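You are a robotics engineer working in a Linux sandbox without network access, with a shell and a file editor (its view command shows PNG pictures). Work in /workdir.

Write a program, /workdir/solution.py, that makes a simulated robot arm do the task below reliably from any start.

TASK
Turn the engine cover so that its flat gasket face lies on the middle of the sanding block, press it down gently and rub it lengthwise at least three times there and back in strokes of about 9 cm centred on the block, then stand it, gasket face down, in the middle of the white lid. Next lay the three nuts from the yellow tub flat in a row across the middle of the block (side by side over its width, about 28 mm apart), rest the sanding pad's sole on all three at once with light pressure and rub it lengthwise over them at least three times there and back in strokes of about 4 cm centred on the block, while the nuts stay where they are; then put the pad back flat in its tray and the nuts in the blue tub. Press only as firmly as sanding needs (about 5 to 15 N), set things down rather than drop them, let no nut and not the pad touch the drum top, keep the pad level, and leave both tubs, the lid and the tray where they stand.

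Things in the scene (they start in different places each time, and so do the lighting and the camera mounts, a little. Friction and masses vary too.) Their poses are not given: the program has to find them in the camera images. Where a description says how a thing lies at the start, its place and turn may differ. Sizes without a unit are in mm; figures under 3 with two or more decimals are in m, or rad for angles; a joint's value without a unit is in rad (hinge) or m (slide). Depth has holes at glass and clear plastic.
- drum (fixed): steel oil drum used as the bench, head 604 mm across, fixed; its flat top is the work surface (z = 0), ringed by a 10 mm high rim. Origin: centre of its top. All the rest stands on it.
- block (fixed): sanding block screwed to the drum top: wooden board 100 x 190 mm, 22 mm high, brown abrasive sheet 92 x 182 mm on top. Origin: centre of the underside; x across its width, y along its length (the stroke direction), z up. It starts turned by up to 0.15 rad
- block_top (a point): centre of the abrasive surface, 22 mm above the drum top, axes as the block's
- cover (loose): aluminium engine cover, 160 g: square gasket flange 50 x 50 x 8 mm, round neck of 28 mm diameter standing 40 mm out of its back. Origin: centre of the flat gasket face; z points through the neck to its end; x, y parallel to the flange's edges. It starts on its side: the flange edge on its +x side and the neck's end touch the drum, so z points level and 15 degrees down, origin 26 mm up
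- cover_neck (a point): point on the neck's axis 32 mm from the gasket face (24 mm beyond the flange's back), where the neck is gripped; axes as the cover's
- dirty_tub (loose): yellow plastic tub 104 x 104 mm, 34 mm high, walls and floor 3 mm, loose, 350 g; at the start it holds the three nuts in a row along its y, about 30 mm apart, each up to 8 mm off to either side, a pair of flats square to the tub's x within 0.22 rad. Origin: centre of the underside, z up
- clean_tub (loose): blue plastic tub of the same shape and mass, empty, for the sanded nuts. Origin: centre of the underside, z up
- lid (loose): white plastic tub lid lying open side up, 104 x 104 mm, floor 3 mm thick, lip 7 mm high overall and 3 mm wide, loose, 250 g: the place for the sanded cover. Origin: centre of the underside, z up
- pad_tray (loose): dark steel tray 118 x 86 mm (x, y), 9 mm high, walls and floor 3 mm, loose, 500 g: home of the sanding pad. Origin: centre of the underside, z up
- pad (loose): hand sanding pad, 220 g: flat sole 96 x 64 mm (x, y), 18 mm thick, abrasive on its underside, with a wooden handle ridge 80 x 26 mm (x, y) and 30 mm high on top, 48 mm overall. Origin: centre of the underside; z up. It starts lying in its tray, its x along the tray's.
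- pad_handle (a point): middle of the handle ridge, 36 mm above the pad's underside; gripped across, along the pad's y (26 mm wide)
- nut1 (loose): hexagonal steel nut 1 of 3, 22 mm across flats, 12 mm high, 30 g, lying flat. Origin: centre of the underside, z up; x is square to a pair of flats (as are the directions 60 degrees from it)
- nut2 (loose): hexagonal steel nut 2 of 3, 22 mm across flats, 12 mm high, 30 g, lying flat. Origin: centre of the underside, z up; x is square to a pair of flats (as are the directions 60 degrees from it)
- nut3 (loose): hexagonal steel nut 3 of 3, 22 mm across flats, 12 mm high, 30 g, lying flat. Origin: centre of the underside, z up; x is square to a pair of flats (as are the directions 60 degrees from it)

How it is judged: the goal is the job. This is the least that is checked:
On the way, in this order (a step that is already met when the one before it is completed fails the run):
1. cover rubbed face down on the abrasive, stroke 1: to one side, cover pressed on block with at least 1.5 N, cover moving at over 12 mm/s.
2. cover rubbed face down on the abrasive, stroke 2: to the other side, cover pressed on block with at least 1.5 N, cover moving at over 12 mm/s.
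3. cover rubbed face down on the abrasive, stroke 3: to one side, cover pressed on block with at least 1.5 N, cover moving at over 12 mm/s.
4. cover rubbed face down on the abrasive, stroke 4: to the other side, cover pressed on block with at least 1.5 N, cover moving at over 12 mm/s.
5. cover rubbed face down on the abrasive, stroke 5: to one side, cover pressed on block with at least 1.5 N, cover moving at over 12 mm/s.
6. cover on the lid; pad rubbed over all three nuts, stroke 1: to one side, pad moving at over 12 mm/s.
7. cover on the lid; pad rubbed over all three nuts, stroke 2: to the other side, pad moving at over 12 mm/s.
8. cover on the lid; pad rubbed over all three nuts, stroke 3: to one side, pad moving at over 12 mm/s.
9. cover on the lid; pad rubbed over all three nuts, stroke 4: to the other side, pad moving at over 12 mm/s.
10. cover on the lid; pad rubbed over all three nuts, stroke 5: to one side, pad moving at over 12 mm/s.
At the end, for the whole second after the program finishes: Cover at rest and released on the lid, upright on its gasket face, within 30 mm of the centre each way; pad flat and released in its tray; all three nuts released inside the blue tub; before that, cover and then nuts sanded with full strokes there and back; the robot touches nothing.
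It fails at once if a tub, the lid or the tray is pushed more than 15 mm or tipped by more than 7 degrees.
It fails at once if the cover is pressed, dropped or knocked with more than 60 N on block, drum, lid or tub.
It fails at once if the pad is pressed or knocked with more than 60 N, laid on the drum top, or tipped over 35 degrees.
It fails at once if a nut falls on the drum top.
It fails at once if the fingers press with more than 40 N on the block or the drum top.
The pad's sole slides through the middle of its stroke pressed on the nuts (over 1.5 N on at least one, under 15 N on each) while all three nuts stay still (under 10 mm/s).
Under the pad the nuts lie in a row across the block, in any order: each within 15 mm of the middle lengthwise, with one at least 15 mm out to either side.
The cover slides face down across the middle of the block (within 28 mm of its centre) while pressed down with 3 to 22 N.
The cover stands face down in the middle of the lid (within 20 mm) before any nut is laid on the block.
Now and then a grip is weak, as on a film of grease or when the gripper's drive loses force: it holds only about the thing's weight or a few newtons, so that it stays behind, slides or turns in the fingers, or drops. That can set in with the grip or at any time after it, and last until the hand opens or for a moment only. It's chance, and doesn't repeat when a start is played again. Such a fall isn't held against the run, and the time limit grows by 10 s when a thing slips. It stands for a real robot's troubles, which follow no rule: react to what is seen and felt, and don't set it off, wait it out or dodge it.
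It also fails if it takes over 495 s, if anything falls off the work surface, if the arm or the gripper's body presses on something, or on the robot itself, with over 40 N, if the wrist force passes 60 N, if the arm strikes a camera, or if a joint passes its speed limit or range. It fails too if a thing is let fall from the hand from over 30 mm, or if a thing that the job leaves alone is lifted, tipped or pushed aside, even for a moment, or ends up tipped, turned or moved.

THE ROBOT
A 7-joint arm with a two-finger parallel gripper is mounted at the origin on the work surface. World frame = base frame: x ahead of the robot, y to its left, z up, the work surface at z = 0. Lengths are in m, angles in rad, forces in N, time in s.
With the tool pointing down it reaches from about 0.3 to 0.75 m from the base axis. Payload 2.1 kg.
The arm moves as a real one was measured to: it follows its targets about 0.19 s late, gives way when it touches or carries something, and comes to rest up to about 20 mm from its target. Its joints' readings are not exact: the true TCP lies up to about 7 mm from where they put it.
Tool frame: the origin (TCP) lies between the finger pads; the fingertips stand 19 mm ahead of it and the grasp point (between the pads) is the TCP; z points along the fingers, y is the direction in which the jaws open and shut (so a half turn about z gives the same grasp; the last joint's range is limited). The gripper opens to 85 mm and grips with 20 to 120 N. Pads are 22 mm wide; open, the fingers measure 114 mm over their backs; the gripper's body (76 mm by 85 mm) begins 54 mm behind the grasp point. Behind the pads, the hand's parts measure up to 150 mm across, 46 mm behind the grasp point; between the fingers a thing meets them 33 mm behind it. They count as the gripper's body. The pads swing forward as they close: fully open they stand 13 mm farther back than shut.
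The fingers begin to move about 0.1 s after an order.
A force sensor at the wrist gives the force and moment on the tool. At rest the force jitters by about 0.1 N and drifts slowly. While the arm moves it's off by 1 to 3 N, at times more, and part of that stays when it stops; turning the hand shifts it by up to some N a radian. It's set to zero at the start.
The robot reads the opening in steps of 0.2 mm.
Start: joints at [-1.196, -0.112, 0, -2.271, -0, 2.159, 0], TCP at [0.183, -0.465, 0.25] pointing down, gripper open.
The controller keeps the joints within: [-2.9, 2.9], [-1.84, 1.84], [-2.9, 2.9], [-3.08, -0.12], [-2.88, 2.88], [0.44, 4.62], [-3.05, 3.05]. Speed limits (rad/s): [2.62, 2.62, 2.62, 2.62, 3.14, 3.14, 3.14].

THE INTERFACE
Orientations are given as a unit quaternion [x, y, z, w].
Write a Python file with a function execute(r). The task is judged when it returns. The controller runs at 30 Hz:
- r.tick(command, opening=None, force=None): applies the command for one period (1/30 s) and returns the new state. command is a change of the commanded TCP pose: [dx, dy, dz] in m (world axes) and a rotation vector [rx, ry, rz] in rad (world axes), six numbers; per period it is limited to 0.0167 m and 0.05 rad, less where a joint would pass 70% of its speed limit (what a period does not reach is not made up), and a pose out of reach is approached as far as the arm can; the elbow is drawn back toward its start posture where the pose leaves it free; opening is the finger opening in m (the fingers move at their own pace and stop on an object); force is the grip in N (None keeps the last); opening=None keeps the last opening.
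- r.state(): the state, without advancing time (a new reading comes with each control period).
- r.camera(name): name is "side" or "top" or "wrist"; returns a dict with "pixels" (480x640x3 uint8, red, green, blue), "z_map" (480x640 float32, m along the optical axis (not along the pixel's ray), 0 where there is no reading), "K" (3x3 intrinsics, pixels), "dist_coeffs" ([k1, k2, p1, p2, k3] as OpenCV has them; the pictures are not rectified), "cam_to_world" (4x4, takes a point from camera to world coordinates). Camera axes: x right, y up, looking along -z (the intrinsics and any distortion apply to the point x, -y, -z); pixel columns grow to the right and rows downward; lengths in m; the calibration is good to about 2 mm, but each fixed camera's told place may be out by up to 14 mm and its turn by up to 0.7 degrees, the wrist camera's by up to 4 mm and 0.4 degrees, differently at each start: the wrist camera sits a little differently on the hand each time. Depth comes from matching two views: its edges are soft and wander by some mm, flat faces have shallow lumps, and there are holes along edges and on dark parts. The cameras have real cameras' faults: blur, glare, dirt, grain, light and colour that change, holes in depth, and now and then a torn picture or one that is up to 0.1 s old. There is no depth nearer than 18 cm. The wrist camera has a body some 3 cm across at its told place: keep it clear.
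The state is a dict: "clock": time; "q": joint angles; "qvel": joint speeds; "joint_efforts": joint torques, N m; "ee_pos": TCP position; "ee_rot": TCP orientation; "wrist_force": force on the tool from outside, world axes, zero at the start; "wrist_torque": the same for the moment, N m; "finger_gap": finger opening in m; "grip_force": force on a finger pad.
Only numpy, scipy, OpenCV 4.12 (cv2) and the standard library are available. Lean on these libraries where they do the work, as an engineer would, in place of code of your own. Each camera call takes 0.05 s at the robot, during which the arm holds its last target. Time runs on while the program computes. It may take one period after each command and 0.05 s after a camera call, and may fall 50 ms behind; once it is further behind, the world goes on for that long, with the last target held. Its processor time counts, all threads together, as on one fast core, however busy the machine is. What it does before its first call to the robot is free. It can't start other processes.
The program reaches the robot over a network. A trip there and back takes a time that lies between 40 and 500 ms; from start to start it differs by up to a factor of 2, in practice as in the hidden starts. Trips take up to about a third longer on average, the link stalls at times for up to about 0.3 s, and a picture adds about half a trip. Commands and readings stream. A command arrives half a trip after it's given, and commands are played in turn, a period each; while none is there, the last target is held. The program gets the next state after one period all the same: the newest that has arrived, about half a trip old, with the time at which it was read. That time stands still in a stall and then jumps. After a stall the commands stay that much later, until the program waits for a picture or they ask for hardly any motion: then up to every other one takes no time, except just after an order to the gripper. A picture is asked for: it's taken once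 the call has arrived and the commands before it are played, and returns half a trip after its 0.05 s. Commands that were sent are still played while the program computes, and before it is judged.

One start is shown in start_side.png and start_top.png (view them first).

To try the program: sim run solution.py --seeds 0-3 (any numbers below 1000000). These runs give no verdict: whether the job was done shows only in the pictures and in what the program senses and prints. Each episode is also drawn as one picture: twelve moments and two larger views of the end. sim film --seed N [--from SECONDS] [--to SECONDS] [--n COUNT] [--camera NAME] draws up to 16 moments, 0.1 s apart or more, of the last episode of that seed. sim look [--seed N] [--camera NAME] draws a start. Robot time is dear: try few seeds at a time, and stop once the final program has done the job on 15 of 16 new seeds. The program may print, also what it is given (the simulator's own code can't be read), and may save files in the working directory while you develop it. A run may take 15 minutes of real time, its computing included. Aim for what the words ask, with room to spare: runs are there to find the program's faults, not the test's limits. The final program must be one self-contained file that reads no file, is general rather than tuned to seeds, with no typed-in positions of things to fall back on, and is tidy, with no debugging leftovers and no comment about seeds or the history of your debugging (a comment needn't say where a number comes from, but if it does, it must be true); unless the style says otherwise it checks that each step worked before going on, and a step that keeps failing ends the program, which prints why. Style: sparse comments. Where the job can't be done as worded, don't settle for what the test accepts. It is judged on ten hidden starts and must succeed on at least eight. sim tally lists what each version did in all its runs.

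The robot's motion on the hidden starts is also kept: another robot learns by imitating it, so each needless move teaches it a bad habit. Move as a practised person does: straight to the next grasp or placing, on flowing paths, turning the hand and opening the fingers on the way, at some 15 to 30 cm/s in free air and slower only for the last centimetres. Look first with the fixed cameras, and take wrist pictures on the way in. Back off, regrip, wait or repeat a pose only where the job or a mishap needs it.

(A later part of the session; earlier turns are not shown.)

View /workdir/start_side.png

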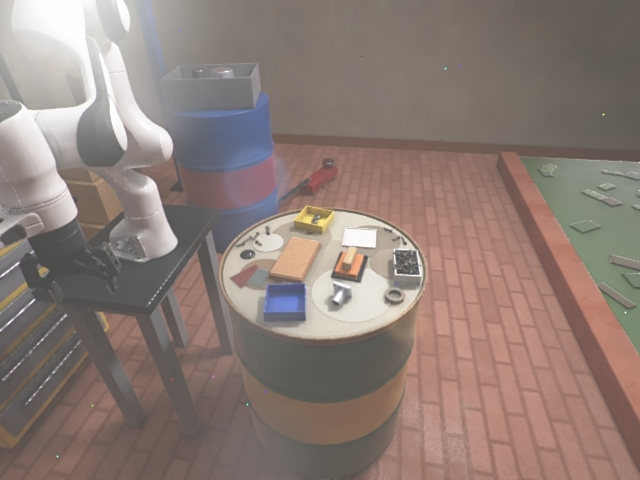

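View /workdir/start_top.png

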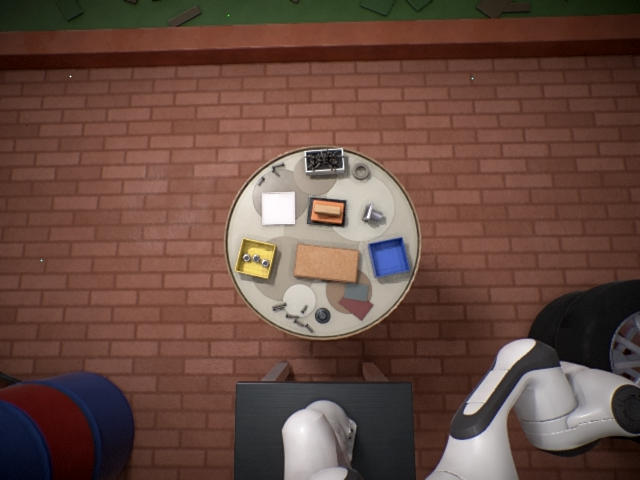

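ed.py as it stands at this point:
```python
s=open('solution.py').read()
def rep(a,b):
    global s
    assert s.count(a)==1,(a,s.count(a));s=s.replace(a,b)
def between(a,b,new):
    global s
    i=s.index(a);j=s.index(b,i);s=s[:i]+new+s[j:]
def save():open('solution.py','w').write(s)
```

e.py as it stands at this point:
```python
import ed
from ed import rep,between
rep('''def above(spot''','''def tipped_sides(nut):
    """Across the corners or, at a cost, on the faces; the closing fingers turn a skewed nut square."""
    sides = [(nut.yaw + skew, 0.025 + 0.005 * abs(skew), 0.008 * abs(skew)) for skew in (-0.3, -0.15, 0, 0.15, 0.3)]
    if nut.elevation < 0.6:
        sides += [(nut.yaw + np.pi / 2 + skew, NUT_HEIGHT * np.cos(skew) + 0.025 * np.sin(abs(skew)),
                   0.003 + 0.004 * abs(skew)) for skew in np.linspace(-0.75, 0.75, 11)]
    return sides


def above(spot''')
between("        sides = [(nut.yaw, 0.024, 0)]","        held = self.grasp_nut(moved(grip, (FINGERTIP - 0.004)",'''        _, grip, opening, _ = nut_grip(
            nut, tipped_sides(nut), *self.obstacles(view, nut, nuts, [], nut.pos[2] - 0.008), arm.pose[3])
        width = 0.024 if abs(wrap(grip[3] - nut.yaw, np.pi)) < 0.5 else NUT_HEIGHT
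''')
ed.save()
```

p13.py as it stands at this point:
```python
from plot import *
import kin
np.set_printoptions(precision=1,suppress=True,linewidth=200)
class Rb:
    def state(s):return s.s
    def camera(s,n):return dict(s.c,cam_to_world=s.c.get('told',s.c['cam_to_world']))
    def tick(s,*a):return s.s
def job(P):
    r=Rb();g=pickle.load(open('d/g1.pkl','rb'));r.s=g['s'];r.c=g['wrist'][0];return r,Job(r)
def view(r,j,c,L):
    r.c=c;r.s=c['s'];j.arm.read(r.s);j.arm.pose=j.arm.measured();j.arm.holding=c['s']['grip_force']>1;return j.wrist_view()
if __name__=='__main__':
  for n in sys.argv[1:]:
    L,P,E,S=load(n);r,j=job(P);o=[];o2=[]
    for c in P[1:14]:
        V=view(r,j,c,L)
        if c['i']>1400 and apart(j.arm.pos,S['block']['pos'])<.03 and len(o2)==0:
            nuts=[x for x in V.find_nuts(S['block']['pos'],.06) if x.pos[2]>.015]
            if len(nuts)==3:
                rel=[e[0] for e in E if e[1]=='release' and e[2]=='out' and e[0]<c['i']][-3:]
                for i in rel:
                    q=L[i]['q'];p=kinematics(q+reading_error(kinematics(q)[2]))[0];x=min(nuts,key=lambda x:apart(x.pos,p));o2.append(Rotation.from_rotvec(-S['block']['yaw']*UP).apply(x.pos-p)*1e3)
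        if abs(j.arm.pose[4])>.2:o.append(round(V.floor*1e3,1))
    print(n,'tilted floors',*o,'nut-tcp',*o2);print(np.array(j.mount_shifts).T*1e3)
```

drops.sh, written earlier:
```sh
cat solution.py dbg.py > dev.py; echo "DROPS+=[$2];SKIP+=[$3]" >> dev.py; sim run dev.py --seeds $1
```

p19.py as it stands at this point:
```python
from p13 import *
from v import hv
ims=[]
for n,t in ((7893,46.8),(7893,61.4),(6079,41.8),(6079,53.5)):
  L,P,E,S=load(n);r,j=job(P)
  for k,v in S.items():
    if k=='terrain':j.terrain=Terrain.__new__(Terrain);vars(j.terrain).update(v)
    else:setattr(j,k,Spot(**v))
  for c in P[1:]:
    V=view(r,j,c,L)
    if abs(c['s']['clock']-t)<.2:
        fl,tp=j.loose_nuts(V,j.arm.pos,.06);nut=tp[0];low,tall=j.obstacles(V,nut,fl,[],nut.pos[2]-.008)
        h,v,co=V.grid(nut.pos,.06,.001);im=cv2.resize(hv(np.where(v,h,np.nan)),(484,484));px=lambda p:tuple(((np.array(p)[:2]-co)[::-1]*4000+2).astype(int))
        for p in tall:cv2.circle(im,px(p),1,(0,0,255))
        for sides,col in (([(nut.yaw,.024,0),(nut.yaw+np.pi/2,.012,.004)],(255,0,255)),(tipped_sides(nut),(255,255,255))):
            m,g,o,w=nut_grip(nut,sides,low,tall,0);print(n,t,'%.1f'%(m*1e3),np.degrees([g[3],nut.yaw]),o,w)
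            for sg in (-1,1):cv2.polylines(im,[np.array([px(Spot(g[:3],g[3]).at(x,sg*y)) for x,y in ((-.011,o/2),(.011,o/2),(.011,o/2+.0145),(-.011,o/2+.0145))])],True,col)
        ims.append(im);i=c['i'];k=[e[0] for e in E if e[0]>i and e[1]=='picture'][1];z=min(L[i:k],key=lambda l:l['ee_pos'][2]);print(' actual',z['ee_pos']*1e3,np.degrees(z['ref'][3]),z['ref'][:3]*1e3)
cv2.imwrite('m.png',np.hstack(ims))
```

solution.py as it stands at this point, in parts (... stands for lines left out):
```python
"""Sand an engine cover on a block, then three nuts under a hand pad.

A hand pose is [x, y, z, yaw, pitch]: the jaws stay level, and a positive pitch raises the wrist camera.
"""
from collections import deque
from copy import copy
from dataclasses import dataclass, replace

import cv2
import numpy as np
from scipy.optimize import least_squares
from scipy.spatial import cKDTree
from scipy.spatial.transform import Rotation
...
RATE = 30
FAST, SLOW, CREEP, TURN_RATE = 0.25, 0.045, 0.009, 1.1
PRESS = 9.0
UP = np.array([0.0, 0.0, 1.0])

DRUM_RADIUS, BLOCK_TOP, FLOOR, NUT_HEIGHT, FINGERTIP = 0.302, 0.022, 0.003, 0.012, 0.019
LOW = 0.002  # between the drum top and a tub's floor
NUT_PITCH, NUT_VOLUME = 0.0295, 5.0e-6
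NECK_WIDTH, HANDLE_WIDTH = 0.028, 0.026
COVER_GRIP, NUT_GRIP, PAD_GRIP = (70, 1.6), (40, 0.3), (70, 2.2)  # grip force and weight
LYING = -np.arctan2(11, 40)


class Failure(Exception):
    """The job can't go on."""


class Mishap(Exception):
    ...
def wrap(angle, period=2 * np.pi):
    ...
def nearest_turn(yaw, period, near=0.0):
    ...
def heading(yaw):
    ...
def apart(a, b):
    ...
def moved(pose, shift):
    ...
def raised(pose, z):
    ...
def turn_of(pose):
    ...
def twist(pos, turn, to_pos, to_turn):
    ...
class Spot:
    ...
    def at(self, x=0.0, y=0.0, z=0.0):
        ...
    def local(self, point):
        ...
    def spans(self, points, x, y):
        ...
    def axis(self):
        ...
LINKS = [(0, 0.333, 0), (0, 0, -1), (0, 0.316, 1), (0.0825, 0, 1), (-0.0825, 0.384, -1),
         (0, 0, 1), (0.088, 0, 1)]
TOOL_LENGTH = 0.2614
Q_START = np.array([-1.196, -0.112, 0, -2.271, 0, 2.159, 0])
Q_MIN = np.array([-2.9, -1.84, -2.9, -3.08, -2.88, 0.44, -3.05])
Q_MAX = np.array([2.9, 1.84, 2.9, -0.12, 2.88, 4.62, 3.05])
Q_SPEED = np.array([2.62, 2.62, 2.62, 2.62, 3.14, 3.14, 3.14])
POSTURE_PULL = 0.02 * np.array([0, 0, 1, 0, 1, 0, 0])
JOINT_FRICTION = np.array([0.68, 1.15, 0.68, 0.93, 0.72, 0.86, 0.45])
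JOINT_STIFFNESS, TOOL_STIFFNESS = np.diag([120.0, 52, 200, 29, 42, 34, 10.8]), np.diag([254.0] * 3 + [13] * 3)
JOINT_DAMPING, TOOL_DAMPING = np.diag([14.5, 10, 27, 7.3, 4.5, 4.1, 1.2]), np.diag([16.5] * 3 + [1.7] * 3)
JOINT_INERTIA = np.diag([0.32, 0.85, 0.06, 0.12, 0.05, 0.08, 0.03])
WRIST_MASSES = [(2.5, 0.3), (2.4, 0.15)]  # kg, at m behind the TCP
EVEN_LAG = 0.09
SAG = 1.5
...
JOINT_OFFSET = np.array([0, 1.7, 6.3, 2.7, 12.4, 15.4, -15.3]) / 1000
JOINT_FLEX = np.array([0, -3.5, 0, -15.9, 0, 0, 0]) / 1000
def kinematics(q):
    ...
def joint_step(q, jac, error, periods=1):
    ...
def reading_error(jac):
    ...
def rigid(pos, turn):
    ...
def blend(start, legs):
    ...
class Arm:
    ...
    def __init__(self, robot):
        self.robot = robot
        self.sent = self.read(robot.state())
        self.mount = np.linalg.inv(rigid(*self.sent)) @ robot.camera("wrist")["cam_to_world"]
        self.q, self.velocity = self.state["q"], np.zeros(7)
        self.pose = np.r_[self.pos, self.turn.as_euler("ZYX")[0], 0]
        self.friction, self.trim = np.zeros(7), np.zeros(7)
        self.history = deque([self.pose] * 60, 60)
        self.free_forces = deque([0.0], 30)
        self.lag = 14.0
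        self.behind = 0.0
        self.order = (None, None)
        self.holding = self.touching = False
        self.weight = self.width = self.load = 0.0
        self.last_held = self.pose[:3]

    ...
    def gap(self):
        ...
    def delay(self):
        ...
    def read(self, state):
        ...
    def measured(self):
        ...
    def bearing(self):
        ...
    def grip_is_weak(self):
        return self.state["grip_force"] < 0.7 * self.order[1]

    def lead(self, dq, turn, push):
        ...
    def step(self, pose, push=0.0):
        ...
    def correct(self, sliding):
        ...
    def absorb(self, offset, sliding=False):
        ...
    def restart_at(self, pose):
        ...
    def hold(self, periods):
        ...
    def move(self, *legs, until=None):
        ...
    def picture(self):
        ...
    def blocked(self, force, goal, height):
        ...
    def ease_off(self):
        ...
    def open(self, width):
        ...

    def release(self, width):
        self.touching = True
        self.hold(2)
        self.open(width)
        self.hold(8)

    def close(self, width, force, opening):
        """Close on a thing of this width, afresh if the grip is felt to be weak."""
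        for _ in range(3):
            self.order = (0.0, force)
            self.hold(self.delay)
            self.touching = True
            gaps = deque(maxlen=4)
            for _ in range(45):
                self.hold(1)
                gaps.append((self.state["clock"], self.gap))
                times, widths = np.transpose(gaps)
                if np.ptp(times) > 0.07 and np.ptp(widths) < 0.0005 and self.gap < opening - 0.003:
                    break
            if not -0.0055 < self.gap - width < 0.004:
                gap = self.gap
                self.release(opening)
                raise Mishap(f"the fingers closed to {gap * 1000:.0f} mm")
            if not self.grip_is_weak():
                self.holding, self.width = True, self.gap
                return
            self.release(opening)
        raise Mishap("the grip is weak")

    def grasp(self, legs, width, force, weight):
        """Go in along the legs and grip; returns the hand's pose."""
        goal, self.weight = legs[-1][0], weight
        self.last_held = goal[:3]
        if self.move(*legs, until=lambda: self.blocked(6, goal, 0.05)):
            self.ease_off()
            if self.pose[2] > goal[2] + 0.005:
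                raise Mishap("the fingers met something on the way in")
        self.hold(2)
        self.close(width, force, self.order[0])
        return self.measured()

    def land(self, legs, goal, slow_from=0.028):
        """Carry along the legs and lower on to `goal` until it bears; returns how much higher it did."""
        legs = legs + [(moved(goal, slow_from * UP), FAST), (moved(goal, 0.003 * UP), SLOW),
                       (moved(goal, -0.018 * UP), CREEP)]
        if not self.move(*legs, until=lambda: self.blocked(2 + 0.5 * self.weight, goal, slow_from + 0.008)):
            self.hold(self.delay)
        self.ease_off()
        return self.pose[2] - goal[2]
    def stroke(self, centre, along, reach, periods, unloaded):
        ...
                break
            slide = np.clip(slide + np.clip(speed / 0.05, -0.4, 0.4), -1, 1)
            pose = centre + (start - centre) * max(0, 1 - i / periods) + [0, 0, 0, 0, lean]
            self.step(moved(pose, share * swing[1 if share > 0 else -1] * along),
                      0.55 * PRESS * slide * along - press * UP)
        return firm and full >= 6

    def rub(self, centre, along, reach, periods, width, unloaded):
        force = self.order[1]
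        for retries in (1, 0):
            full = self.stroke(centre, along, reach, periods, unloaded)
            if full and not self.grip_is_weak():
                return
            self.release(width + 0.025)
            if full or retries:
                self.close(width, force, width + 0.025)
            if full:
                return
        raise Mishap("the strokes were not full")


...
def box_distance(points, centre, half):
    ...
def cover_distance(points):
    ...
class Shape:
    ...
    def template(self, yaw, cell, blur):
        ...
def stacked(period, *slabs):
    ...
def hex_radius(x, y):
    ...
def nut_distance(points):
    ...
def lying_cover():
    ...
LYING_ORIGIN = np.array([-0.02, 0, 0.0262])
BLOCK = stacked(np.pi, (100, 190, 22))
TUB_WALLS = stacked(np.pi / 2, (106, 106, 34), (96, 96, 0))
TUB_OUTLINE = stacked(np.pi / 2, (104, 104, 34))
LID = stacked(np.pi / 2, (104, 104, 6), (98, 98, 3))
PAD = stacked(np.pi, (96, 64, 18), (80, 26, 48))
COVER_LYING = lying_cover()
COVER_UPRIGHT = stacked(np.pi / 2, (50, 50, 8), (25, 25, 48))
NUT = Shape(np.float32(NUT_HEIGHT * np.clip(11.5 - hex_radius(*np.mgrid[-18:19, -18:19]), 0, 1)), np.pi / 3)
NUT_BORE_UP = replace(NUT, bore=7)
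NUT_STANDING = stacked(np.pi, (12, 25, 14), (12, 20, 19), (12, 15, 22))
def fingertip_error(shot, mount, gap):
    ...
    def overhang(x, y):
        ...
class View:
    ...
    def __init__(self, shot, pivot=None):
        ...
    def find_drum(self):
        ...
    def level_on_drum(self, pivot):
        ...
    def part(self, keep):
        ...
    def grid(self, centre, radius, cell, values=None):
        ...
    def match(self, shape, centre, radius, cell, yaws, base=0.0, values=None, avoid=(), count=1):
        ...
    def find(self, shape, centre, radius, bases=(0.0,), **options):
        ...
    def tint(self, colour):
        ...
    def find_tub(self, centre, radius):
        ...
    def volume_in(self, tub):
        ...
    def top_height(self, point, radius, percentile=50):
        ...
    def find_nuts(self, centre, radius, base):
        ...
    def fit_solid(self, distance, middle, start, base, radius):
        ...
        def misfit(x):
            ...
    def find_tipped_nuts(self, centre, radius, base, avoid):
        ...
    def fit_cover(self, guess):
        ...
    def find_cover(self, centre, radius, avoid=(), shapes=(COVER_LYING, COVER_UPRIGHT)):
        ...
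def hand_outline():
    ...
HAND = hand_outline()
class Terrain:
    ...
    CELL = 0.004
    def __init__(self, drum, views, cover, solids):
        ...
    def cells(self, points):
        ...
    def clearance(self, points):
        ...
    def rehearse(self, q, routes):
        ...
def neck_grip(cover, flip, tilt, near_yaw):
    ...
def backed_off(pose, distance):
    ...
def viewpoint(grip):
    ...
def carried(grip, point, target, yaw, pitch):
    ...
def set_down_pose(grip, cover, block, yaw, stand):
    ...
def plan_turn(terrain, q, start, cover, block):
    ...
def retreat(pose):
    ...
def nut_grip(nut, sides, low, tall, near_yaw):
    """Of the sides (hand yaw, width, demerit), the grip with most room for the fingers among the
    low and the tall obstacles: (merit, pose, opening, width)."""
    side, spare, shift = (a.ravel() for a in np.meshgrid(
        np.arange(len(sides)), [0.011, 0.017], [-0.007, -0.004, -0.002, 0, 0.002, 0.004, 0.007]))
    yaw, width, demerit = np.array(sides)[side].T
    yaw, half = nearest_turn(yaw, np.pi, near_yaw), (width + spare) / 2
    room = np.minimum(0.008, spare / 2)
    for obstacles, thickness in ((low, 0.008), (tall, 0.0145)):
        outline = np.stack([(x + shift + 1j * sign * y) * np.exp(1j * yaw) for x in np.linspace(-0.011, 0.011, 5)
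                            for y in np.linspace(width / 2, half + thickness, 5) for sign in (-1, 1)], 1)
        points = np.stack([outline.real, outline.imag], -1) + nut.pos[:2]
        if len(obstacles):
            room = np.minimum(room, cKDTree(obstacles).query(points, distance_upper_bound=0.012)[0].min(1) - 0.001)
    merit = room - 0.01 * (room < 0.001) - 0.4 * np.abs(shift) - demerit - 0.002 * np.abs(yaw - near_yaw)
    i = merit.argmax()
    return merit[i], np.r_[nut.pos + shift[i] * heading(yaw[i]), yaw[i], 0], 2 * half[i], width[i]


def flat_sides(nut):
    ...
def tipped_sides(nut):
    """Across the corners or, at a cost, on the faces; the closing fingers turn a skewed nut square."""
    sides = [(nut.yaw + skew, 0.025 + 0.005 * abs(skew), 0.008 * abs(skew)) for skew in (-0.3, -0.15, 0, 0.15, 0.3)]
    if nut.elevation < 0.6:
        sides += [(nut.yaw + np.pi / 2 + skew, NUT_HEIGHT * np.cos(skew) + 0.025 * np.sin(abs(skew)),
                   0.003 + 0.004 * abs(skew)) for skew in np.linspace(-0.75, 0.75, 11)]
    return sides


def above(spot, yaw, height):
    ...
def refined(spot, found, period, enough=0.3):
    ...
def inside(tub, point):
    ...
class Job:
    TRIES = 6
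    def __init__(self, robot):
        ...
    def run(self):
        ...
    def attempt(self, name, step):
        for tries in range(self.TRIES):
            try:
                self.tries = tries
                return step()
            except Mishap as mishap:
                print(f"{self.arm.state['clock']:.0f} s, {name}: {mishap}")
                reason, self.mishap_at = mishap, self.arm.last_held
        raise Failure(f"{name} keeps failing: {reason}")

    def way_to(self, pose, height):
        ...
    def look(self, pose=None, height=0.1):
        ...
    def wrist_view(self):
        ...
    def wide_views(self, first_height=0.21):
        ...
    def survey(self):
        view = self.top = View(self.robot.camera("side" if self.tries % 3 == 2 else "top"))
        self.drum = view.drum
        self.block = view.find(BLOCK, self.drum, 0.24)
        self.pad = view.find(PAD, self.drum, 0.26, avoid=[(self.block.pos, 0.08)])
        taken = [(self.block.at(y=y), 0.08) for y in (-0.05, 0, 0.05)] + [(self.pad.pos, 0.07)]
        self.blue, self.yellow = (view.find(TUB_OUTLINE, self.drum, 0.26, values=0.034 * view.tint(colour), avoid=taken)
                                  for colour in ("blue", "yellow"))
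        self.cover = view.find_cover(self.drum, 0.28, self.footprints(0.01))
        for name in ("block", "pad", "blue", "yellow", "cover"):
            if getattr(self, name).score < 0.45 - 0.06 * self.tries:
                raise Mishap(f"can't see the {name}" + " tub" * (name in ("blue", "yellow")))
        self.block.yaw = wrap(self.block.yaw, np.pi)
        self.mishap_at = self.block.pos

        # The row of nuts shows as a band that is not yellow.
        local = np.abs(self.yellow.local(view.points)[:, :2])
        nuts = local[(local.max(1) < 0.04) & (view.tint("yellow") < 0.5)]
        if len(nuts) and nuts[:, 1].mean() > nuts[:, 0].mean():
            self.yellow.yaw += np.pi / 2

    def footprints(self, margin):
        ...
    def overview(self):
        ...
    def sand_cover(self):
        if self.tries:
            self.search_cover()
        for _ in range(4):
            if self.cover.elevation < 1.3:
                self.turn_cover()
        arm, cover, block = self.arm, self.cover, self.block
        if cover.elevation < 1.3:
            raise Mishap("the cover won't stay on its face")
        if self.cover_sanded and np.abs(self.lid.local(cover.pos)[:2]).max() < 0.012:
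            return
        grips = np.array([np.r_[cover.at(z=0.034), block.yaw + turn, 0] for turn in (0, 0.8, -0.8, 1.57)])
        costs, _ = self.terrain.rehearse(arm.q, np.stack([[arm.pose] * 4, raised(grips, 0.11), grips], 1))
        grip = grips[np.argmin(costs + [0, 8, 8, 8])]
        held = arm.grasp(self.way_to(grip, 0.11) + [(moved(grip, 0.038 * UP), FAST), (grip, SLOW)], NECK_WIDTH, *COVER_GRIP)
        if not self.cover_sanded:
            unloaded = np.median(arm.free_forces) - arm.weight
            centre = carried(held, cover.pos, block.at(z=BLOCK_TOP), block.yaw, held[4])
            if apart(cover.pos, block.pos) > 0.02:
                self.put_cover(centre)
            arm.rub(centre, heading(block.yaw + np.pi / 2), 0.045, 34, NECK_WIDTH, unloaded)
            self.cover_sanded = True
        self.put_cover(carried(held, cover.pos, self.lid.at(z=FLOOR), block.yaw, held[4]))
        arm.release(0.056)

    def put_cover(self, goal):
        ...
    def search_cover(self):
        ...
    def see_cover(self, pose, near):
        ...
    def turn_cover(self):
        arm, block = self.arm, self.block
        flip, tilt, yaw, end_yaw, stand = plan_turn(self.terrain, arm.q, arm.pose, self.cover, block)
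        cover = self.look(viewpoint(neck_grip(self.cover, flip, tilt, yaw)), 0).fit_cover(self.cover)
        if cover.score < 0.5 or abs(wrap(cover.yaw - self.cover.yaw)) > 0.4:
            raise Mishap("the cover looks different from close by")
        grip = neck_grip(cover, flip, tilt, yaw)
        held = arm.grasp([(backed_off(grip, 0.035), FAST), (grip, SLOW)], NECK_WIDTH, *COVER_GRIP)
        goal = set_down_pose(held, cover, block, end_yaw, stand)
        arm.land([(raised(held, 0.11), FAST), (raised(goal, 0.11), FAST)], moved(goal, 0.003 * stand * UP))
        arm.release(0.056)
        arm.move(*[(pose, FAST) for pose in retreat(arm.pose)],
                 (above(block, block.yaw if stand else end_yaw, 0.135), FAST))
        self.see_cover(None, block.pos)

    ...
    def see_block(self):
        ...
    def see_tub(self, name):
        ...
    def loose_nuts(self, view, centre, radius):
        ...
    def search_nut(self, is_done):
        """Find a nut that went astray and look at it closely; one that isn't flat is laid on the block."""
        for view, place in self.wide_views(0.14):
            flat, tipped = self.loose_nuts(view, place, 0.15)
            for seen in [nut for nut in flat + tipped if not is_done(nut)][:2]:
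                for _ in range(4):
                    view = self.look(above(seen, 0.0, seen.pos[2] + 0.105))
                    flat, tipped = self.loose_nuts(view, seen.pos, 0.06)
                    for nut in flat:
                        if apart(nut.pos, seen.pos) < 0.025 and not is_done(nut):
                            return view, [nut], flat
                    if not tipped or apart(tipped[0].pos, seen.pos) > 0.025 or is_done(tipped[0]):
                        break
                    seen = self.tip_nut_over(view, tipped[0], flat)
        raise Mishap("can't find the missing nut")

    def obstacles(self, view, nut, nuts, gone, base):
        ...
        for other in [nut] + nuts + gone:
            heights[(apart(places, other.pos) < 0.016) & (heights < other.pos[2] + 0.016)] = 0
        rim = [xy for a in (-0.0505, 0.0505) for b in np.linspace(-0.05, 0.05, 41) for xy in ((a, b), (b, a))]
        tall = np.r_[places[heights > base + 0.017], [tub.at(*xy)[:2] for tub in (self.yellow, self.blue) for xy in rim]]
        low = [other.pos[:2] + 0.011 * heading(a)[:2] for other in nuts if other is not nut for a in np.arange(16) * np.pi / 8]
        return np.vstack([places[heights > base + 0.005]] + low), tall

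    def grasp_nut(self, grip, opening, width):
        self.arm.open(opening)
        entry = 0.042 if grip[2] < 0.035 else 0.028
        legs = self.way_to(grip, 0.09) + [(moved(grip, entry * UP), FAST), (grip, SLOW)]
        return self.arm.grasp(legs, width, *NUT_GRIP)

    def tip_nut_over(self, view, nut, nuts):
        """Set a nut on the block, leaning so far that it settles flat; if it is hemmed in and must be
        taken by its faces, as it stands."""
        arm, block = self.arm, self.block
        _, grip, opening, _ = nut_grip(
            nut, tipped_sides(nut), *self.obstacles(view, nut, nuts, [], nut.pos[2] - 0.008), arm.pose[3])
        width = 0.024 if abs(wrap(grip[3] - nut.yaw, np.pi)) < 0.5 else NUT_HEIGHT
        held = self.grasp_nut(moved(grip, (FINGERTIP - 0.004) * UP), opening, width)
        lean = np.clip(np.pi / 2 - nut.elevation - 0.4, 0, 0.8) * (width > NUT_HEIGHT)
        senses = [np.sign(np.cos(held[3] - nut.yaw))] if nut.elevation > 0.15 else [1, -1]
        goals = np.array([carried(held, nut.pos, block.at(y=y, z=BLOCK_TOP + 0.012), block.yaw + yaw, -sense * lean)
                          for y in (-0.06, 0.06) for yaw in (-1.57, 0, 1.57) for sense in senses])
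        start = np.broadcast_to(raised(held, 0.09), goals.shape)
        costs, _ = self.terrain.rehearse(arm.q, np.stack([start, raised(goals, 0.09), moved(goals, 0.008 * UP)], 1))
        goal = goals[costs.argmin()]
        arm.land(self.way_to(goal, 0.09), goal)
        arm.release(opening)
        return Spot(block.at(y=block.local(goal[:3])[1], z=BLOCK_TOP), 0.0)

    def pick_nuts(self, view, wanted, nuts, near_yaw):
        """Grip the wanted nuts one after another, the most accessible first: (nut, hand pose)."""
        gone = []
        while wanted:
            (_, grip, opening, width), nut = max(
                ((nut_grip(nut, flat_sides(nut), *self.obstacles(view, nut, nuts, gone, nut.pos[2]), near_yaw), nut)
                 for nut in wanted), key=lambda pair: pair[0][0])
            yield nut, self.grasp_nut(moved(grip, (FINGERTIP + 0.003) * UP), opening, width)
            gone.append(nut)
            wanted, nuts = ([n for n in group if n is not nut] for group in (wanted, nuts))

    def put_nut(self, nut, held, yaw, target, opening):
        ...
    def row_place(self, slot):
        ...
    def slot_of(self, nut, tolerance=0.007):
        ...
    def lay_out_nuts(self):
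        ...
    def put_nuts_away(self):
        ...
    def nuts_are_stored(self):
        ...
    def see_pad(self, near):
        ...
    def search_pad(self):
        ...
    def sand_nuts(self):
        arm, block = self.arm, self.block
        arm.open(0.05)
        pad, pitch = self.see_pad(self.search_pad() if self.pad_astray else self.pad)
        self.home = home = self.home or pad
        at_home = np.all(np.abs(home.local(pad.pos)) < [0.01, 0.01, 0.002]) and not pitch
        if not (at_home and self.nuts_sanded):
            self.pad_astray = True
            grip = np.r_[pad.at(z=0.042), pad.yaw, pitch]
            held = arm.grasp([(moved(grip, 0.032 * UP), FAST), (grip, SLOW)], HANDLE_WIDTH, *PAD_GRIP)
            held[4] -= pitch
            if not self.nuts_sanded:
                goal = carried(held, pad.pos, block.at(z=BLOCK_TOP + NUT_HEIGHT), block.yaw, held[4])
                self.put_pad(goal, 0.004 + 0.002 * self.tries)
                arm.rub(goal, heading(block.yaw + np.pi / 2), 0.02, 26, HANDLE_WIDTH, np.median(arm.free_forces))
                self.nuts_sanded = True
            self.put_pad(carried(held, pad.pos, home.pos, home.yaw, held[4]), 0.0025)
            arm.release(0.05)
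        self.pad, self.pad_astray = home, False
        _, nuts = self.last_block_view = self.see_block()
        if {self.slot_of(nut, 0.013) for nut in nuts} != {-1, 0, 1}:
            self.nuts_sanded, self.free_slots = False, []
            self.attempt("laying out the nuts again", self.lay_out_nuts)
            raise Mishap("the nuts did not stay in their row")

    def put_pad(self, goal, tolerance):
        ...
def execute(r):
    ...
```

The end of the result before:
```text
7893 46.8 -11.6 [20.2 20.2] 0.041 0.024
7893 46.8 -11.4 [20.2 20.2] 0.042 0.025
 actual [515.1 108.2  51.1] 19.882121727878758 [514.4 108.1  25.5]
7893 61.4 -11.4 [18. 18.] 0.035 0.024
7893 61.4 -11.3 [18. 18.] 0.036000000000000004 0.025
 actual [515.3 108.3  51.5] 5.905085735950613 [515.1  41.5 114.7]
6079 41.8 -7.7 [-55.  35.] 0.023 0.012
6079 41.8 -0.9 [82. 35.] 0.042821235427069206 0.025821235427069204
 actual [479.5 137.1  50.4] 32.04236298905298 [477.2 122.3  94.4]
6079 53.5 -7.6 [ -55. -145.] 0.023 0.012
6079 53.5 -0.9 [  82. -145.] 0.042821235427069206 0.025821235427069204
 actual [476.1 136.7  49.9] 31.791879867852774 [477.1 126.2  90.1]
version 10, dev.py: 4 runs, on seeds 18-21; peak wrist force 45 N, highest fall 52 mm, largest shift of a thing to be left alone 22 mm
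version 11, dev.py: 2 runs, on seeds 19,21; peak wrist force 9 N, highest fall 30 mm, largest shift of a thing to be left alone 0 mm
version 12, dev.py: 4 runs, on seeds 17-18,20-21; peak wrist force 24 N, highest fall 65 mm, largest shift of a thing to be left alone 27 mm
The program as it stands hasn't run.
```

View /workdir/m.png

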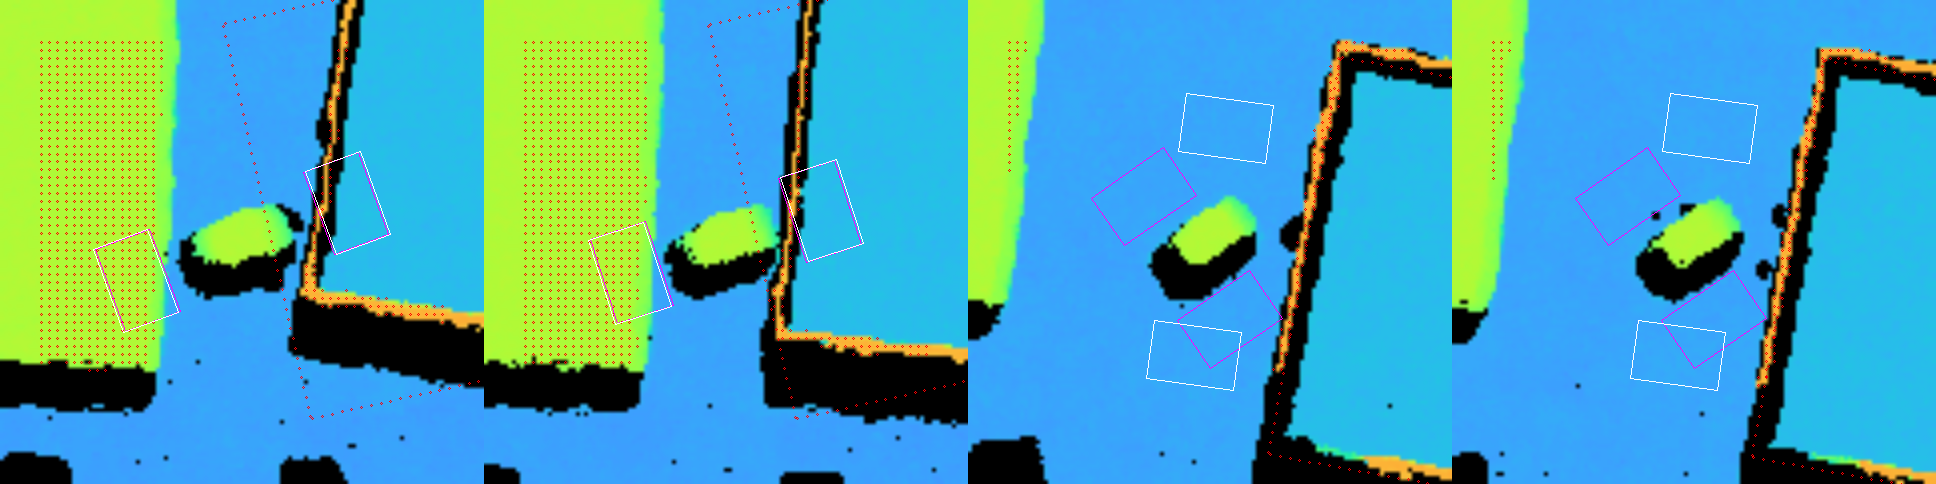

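```bash
cd /workdir && cat > e.py <<'EOF'
import ed
from ed import rep,between
between("    def grasp(self","    def land(",'''    def grasp(self, legs, width, force, weight):
        """Go in along the legs and grip; returns the hand's pose."""
        goal, self.weight = legs[-1][0], weight
        self.last_held = goal[:3]
        stopped = self.move(*legs, until=lambda: self.blocked(6, goal, 0.05))
        if not stopped:
            self.hold(self.delay + 4 if self.wary else 2)
        if stopped or self.wary and self.pos[2] > goal[2] + 0.004:
            self.ease_off()
            if self.pose[2] > goal[2] + 0.005:
                raise Mishap("the fingers met something on the way in")
        self.close(width, force, self.order[0])
        return self.measured()

''')
rep("        self.holding = self.touching = False\n","        self.holding = self.touching = self.wary = False\n")
rep("                self.tries = tries\n","                self.tries, self.arm.wary = tries, tries > 0\n")
rep('''        for view, place in self.wide_views(0.14):''','''        self.arm.wary = True
        for view, place in self.wide_views(0.14):''')
ed.save()
EOF
python3 e.py; sed -i 's/        fl,tp=j.loose_nuts/        j.yellow=V.find_tub(j.yellow.pos,.04);fl,tp=j.loose_nuts/' p19.py; python3 p19.py
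```

View /workdir/m.png

```text
7893 46.8 -11.5 [19.8 19.8] 0.035 0.024
7893 46.8 -2.5 [84.  19.8] 0.032679503581012875 0.02167950358101288
 actual [515.1 108.2  51.1] 19.882121727878758 [514.4 108.1  25.5]
7893 61.4 -11.4 [17.9 17.9] 0.035 0.024
7893 61.4 -6.1 [82.1 17.9] 0.032679503581012875 0.02167950358101288
 actual [515.3 108.3  51.5] 5.905085735950613 [515.1  41.5 114.7]
6079 41.8 -7.7 [-55.  35.] 0.023 0.012
6079 41.8 -0.9 [82. 35.] 0.042821235427069206 0.025821235427069204
 actual [479.5 137.1  50.4] 32.04236298905298 [477.2 122.3  94.4]
6079 53.5 -7.6 [ -55. -145.] 0.023 0.012
6079 53.5 -0.9 [  82. -145.] 0.042821235427069206 0.025821235427069204
 actual [476.1 136.7  49.9] 31.791879867852774 [477.1 126.2  90.1]
```

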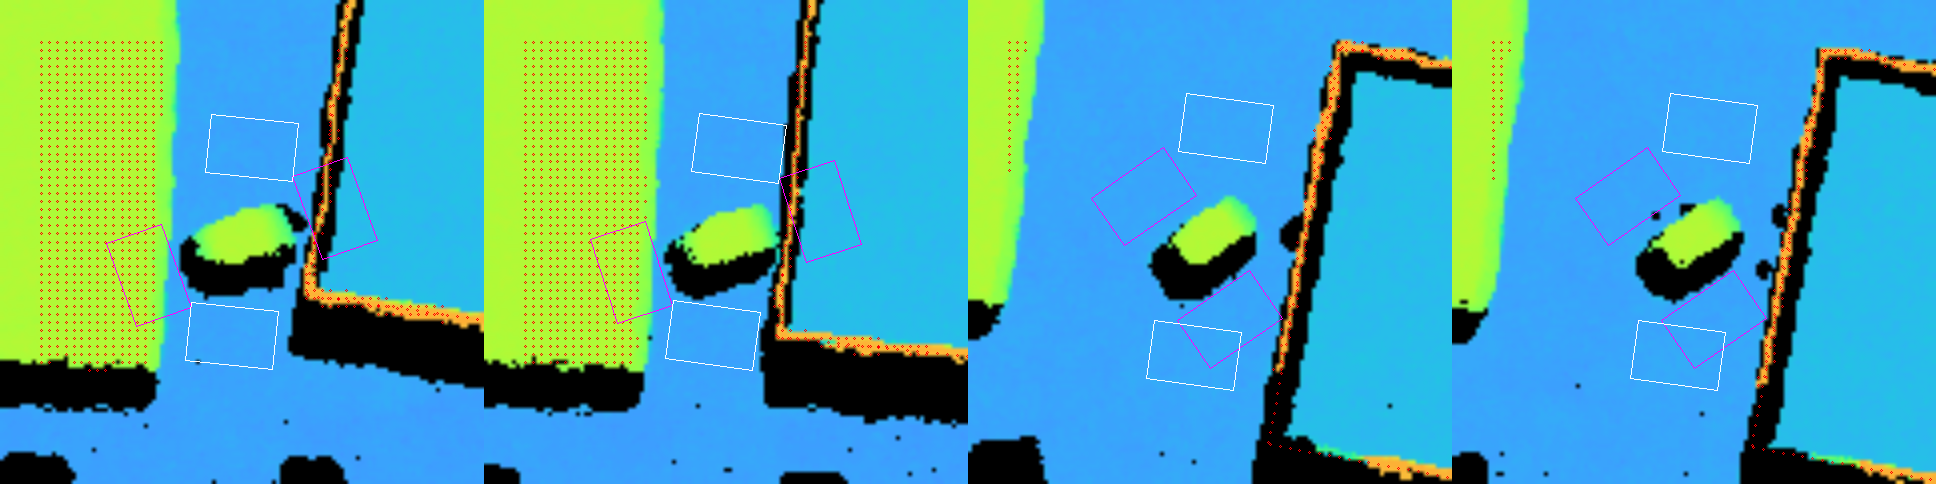

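```bash
cd /workdir && sh drops.sh 17,21,22 "lambda A,j:A.weight==.3 and len(j.free_slots)==2 and A.pose[2]>.08 and apart(A.pose,j.block.pos)<.11, lambda A,j:A.weight==2.2 and not j.nuts_sanded and A.pose[2]>.1 and apart(A.pose,j.pad.pos)>.03" "'sanding the cover','putting the nuts away'"; sim tally | tail -2
```

```text
seed 17: ran (181.4 s, 5.79 s of it while the program computed)
  peaks (forces smoothed over 0.04 s; joint_speed as a share of its limit): {'wrist_N': 15.49, 'joint_speed': 0.42}
  printed:
     12.4 grasp [ 0.  -0.1  0.1][ 0. -0.] gap 20.6 F 40
     16.6 land [ 0.7 -1.  -2.7][ 0.1 -0.1] lag 23
     21.2 grasp [-1.   0.5 -0.2][-0.1 -0.3] gap 20.6 F 40
    FORCED DROP 2 [484.8 103.2  90. ]
    24 s, laying out the nuts: it slipped out of the fingers
     32.6 grasp [ 0.9 -0.3  0.4][0.1 0.1] gap 20.2 F 39
     36.8 land [ 0.1 -0.9 -0.5][ 0.1 -0.2] lag 28
    53 s, laying out the nuts: the fingers closed to 20 mm
    68 s, laying out the nuts: the fingers met something on the way in
    84 s, laying out the nuts: the fingers closed to 20 mm
    102 s, laying out the nuts: the fingers closed to 20 mm
    118.6 grasp [ 0.6  0.3 -0.9][ 0.1 -0.1] gap 10.7 F 43
    121.6 land [-1.7 -0.7 -1.9][0.1 0.3] lag 25
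    128.8 grasp [0.6 0.1 1.3][0.1 0.2] gap 22.6 F 39
    132.9 land [2.  0.1 1.2][ 0.3 -0.1] lag 24
    140.4 grasp [-0.3 -0.6  0.6][ 0.  -0.1] gap 20.4 F 41
    143.3 land [ 0.2  1.9 -0.7][-0.  0.] lag 26
    151.3 grasp [-1.4 -0.2  0.5][0. 0.] gap 24.8 F 70
    FORCED DROP 7 [645.4 114.4 113.6]
    153 s, sanding the nuts: it slipped out of the fingers
    162.4 grasp [ 1.4 -0.7 -0.4][0.1 0.1] gap 24.8 F 69
    166.0 land [-0.6 -1.7 -0.8][ 0.1 -0. ] lag 28
    172.5 stroke True ends [ 21.2 -21.3  24.1 -20.7  20.8 -21.2] F [ 6.8  9.4 10.6] cop [18.   0.1 -1.8] lean -0.45
    176.1 land [ 0.6  0.3 -0.1][ 0.1 -0.3] lag 24
    DONE
    weak [(12.6, 15)]
    d/r_7893.pkl
seed 21: ran (104.16 s, 3.43 s of it while the program computed)
  peaks (forces smoothed over 0.04 s; joint_speed as a share of its limit): {'wrist_N': 11.74, 'joint_speed': 0.37}
  printed:
     11.0 grasp [ 0.1 -0.2 -0.2][0.1 0. ] gap 20.6 F 39
     14.8 land [ 0.3 -0.8 -1.5][ 0.1 -0. ] lag 17
     19.0 grasp [ 0.2 -0.1 -0.3][ 0.1 -0. ] gap 20.4 F 39
    20 s, laying out the nuts: it slipped out of the fingers
     25.4 grasp [ 0.5  0.8 -0. ][-0.  -0.2] gap 20.6 F 40
    27 s, laying out the nuts: it slipped out of the fingers
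     31.9 grasp [ 1.4 -1.1 -0.1][0.  0.2] gap 20.6 F 40
    FORCED DROP 4 [467.8  99.9  90. ]
    34 s, laying out the nuts: it slipped out of the fingers
     41.8 grasp [0.8 0.  0.2][0.1 0. ] gap 20.4 F 40
     45.6 land [ 0.2 -0.7 -1.9][ 0.2 -0.1] lag 17
     59.8 grasp [ 1.   0.  -0.2][-0.  -0.2] gap 22.6 F 39
     62.9 land [ 0.2 -0.  -0.3][0.2 0.1] lag 17
     69.4 grasp [0.8 0.3 0.5][ 0.1 -0. ] gap 20.4 F 41
     71.8 land [ 0.2  0.1 -0.4][-0.2  0. ] lag 16
     78.4 grasp [-1.7  0.7  0.2][ 0.1 -0.1] gap 24.8 F 71
    FORCED DROP 8 [571.    8.  112.4]
    80 s, sanding the nuts: it slipped out of the fingers
     87.4 grasp [-0.4  0.7 -0.7][ 0.1 -0.1] gap 24.8 F 69
     90.2 land [-0.9 -0.8  0.2][-0.3  0. ] lag 19
     96.7 stroke True ends [ 20.5 -20.2  20.5 -20.2  21.3 -20.3] F [ 7.2  8.9 10.7] cop [16.3 -1.2  1. ] lean -0.40
     99.8 land [ 1.  -0.3  0.9][0.1 0. ] lag 16
    DONE
    weak [(19.2, 21), (25.6, 11)]
    d/r_6079.pkl
seed 22: ran (90.41 s, 2.97 s of it while the program computed)
  peaks (forces smoothed over 0.04 s; joint_speed as a share of its limit): {'wrist_N': 13.87, 'joint_speed': 0.36}
  printed:
     11.6 grasp [0.7 0.1 0.1][ 0.1 -0. ] gap 20.6 F 40
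     14.9 land [ 0.  -0.8 -0.5][0.  0.1] lag 18
     18.8 grasp [0.3 0.7 0.1][-0.1  0. ] gap 20.6 F 40
    FORCED DROP 2 [492.5 112.   90. ]
    21 s, laying out the nuts: it slipped out of the fingers
     28.8 grasp [1.2 0.5 0.6][-0.   0.1] gap 20.4 F 41
    30 s, laying out the nuts: it slipped out of the fingers
     35.8 grasp [0.5 0.9 0.5][-0.2  0.2] gap 20.6 F 40
     38.9 land [ 0.  -1.5 -0.4][0.2 0. ] lag 20
     51.4 grasp [ 0.9 -0.5 -0.2][ 0.1 -0.1] gap 20.6 F 40
     54.5 land [ 0.1 -1.4 -0.7][0.2 0. ] lag 22
     61.9 grasp [-1.5 -0.   0.3][-0.1  0.2] gap 24.8 F 71
    FORCED DROP 6 [ 632.2 -145.   112.4]
    64 s, sanding the nuts: it slipped out of the fingers
     71.7 grasp [-0.  -0.9 -0.8][-0.1  0. ] gap 24.8 F 70
     75.2 land [-0.9  1.3 -0.1][0.1 0.1] lag 22
     81.6 stroke True ends [ 19.4 -20.6  23.9 -20.6  20.3 -20.3] F [ 5.7  9.  13.1] cop [-2.8 -7.9 -3.7] lean 0.53
     85.4 land [-0.4 -2.4  0.3][0.1 0.4] lag 20
    DONE
    weak [(29.0, 12)]
    d/r_3629.pkl
seed 17 drawn, picture: /workdir/pics/film_36_17.png
seed 21 drawn, picture: /workdir/pics/film_36_21.png
seed 22 drawn, picture: /workdir/pics/film_36_22.png
3 run
version 13, dev.py: 3 runs, on seeds 17,21-22; peak wrist force 16 N, highest fall 39 mm, largest shift of a thing to be left alone 2 mm
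The program as it stands hasn't run.
```

```bash
cd /workdir && cat > e.py <<'EOF'
import ed
from ed import rep,between
rep("from collections import deque\n","from collections import deque, namedtuple\n")
between("NECK_WIDTH, HANDLE_WIDTH =","LYING = ",'')
rep('''LYING = -np.arctan2(11, 40)
''','''LYING = -np.arctan2(11, 40)  # elevation of the neck of a cover on its side

Grip = namedtuple("Grip", "narrowest widest force weight")
COVER_GRIP, PAD_GRIP = Grip(0.0225, 0.032, 70, 1.6), Grip(0.0205, 0.03, 70, 2.2)
NUT_GRIP, TIPPED_NUT_GRIP = Grip(0.0165, 0.028, 40, 0.3), Grip(0.008, 0.029, 40, 0.3)
''')
rep('''    def close(self, width, force, opening):
        """Close on a thing of this width, afresh if the grip is felt to be weak."""
        for _ in range(3):
            self.order = (0.0, force)''','''    def close(self):
        """Close on the thing, afresh if the grip is felt to be weak."""
        opening = self.order[0]
        for _ in range(3):
            self.order = (0.0, self.grip.force)''')
rep("if not -0.0055 < self.gap - width < 0.004:","if not self.grip.narrowest < self.gap < self.grip.widest:")
rep("def grasp(self, legs, width, force, weight):","def grasp(self, legs, grip):")
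rep("goal, self.weight = legs[-1][0], weight","goal, self.grip = legs[-1][0], grip")
rep("self.close(width, force, self.order[0])","self.close()")
rep("        self.weight = self.width = self.load = 0.0","        self.grip, self.width, self.load = COVER_GRIP, 0.0, 0.0")
rep("0.7 * self.order[1]","0.7 * self.grip.force")
between("    def rub(self","        raise Mishap(\"the strokes",'''    def rub(self, centre, along, reach, periods, unloaded):
        for retries in (1, 0):
            full = self.stroke(centre, along, reach, periods, unloaded)
            if full and not self.grip_is_weak():
                return
            self.release(self.width + 0.026)
            if full or retries:
                self.close()
            if full:
                return
''')
ed.s=ed.s.replace("self.weight","self.grip.weight").replace("arm.weight","COVER_GRIP.weight").replace("NECK_WIDTH, *COVER_GRIP","COVER_GRIP").replace("HANDLE_WIDTH, *PAD_GRIP","PAD_GRIP").replace("34, NECK_WIDTH,","34,").replace("26, HANDLE_WIDTH,","26,")
between("    def grasp_nut","    def tip_nut_over",'''    def grasp_nut(self, pose, opening, grip):
        self.arm.open(opening)
        entry = 0.042 if pose[2] < 0.035 else 0.028
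        return self.arm.grasp(self.way_to(pose, 0.09) + [(moved(pose, entry * UP), FAST), (pose, SLOW)], grip)

''')
rep("_, grip, opening, _ = nut_grip(","_, grip, opening = nut_grip(")
rep("        width = 0.024 if abs(wrap(grip[3] - nut.yaw, np.pi)) < 0.5 else NUT_HEIGHT\n","        by_corners = abs(wrap(grip[3] - nut.yaw, np.pi)) < 0.5\n")
rep("* UP), opening, width)\n        lean","* UP), opening, TIPPED_NUT_GRIP)\n        lean")
rep("* (width > NUT_HEIGHT)","* by_corners")
rep("(_, grip, opening, width), nut = max(","(_, grip, opening), nut = max(")
rep("* UP), opening, width)","* UP), opening, NUT_GRIP)")
rep(", 2 * half[i], width[i]",", 2 * half[i]")
rep("(merit, pose, opening, width)","(merit, pose, opening)")
rep("TRIES = 6","TRIES = 8")
rep("0.45 - 0.06 * self.tries","0.45 - 0.04 * self.tries")
rep("0.004 + 0.002 * self.tries","min(0.004 + 0.002 * self.tries, 0.009)")
rep("Across the corners or, at a cost, on the faces; the closing fingers turn a skewed nut square.","Grips across the corners or, at a cost, on the faces.")
ed.save()
s=open('dbg.py').read()
EOF
python3 e.py; grep -n "WIDTH\|weight" solution.py; awk 'length>120{print FILENAME": "FNR": "length}' solution.py; python3 -m pyflakes solution.py 2>&1 | head
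cat > p20.py <<'EOF'
from p13 import *
g=pickle.load(open('d/g1.pkl','rb'))
for t,n in ((0,'top'),(2,'side')):
    r,j=job(None);r.c=g[n][0];j.tries=t
    try:j.survey()
    except Mishap as m:print(m)
    print(n,*['%s %s %.0f %.2f'%(k,v.pos*1e3,np.degrees(v.yaw),v.score) for k,v in vars(j).items() if isinstance(v,Spot)],sep='\n')
EOF
python3 p20.py
```

```text
27:Grip = namedtuple("Grip", "narrowest widest force weight")
220:        self.load += np.clip(self.grip.weight * self.holding * (not self.touching) - self.load, -0.5, 0.5)
386:        if not self.move(*legs, until=lambda: self.blocked(2 + 0.5 * self.grip.weight, goal, slow_from + 0.008)):
395:        press = PRESS - self.grip.weight
606:            model, weight = cv2.split(shape.template(yaw, cell, max(self.blur, cell / 3)))
607:            kernel = np.dstack([4 * model, -2 * weight, -model ** 2]) / np.sum(model ** 2)
1051:            unloaded = np.median(arm.free_forces) - COVER_GRIP.weight
solution.py: 523: 121
solution.py: 887: 138
solution.py: 1157: 121
solution.py: 1158: 127
top
block [457.4  32.5   0. ] 10 0.97
pad [ 625.4 -167.5    0. ] 3 0.89
blue [485.4 224.5   0. ] 2 0.90
yellow [ 449.4 -179.5    0. ] 144 0.73
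cover [576.4 125.1  26.2] 76 0.83
side
block [473.3   7.8   0. ] 6 0.77
pad [ 641.3 -192.2    0. ] -1 0.68
blue [485.3 211.8   0. ] 13 0.41
yellow [ 453.3 -172.2    0. ] 147 0.37
cover [597.8 101.2  26.2] 68 0.38
```

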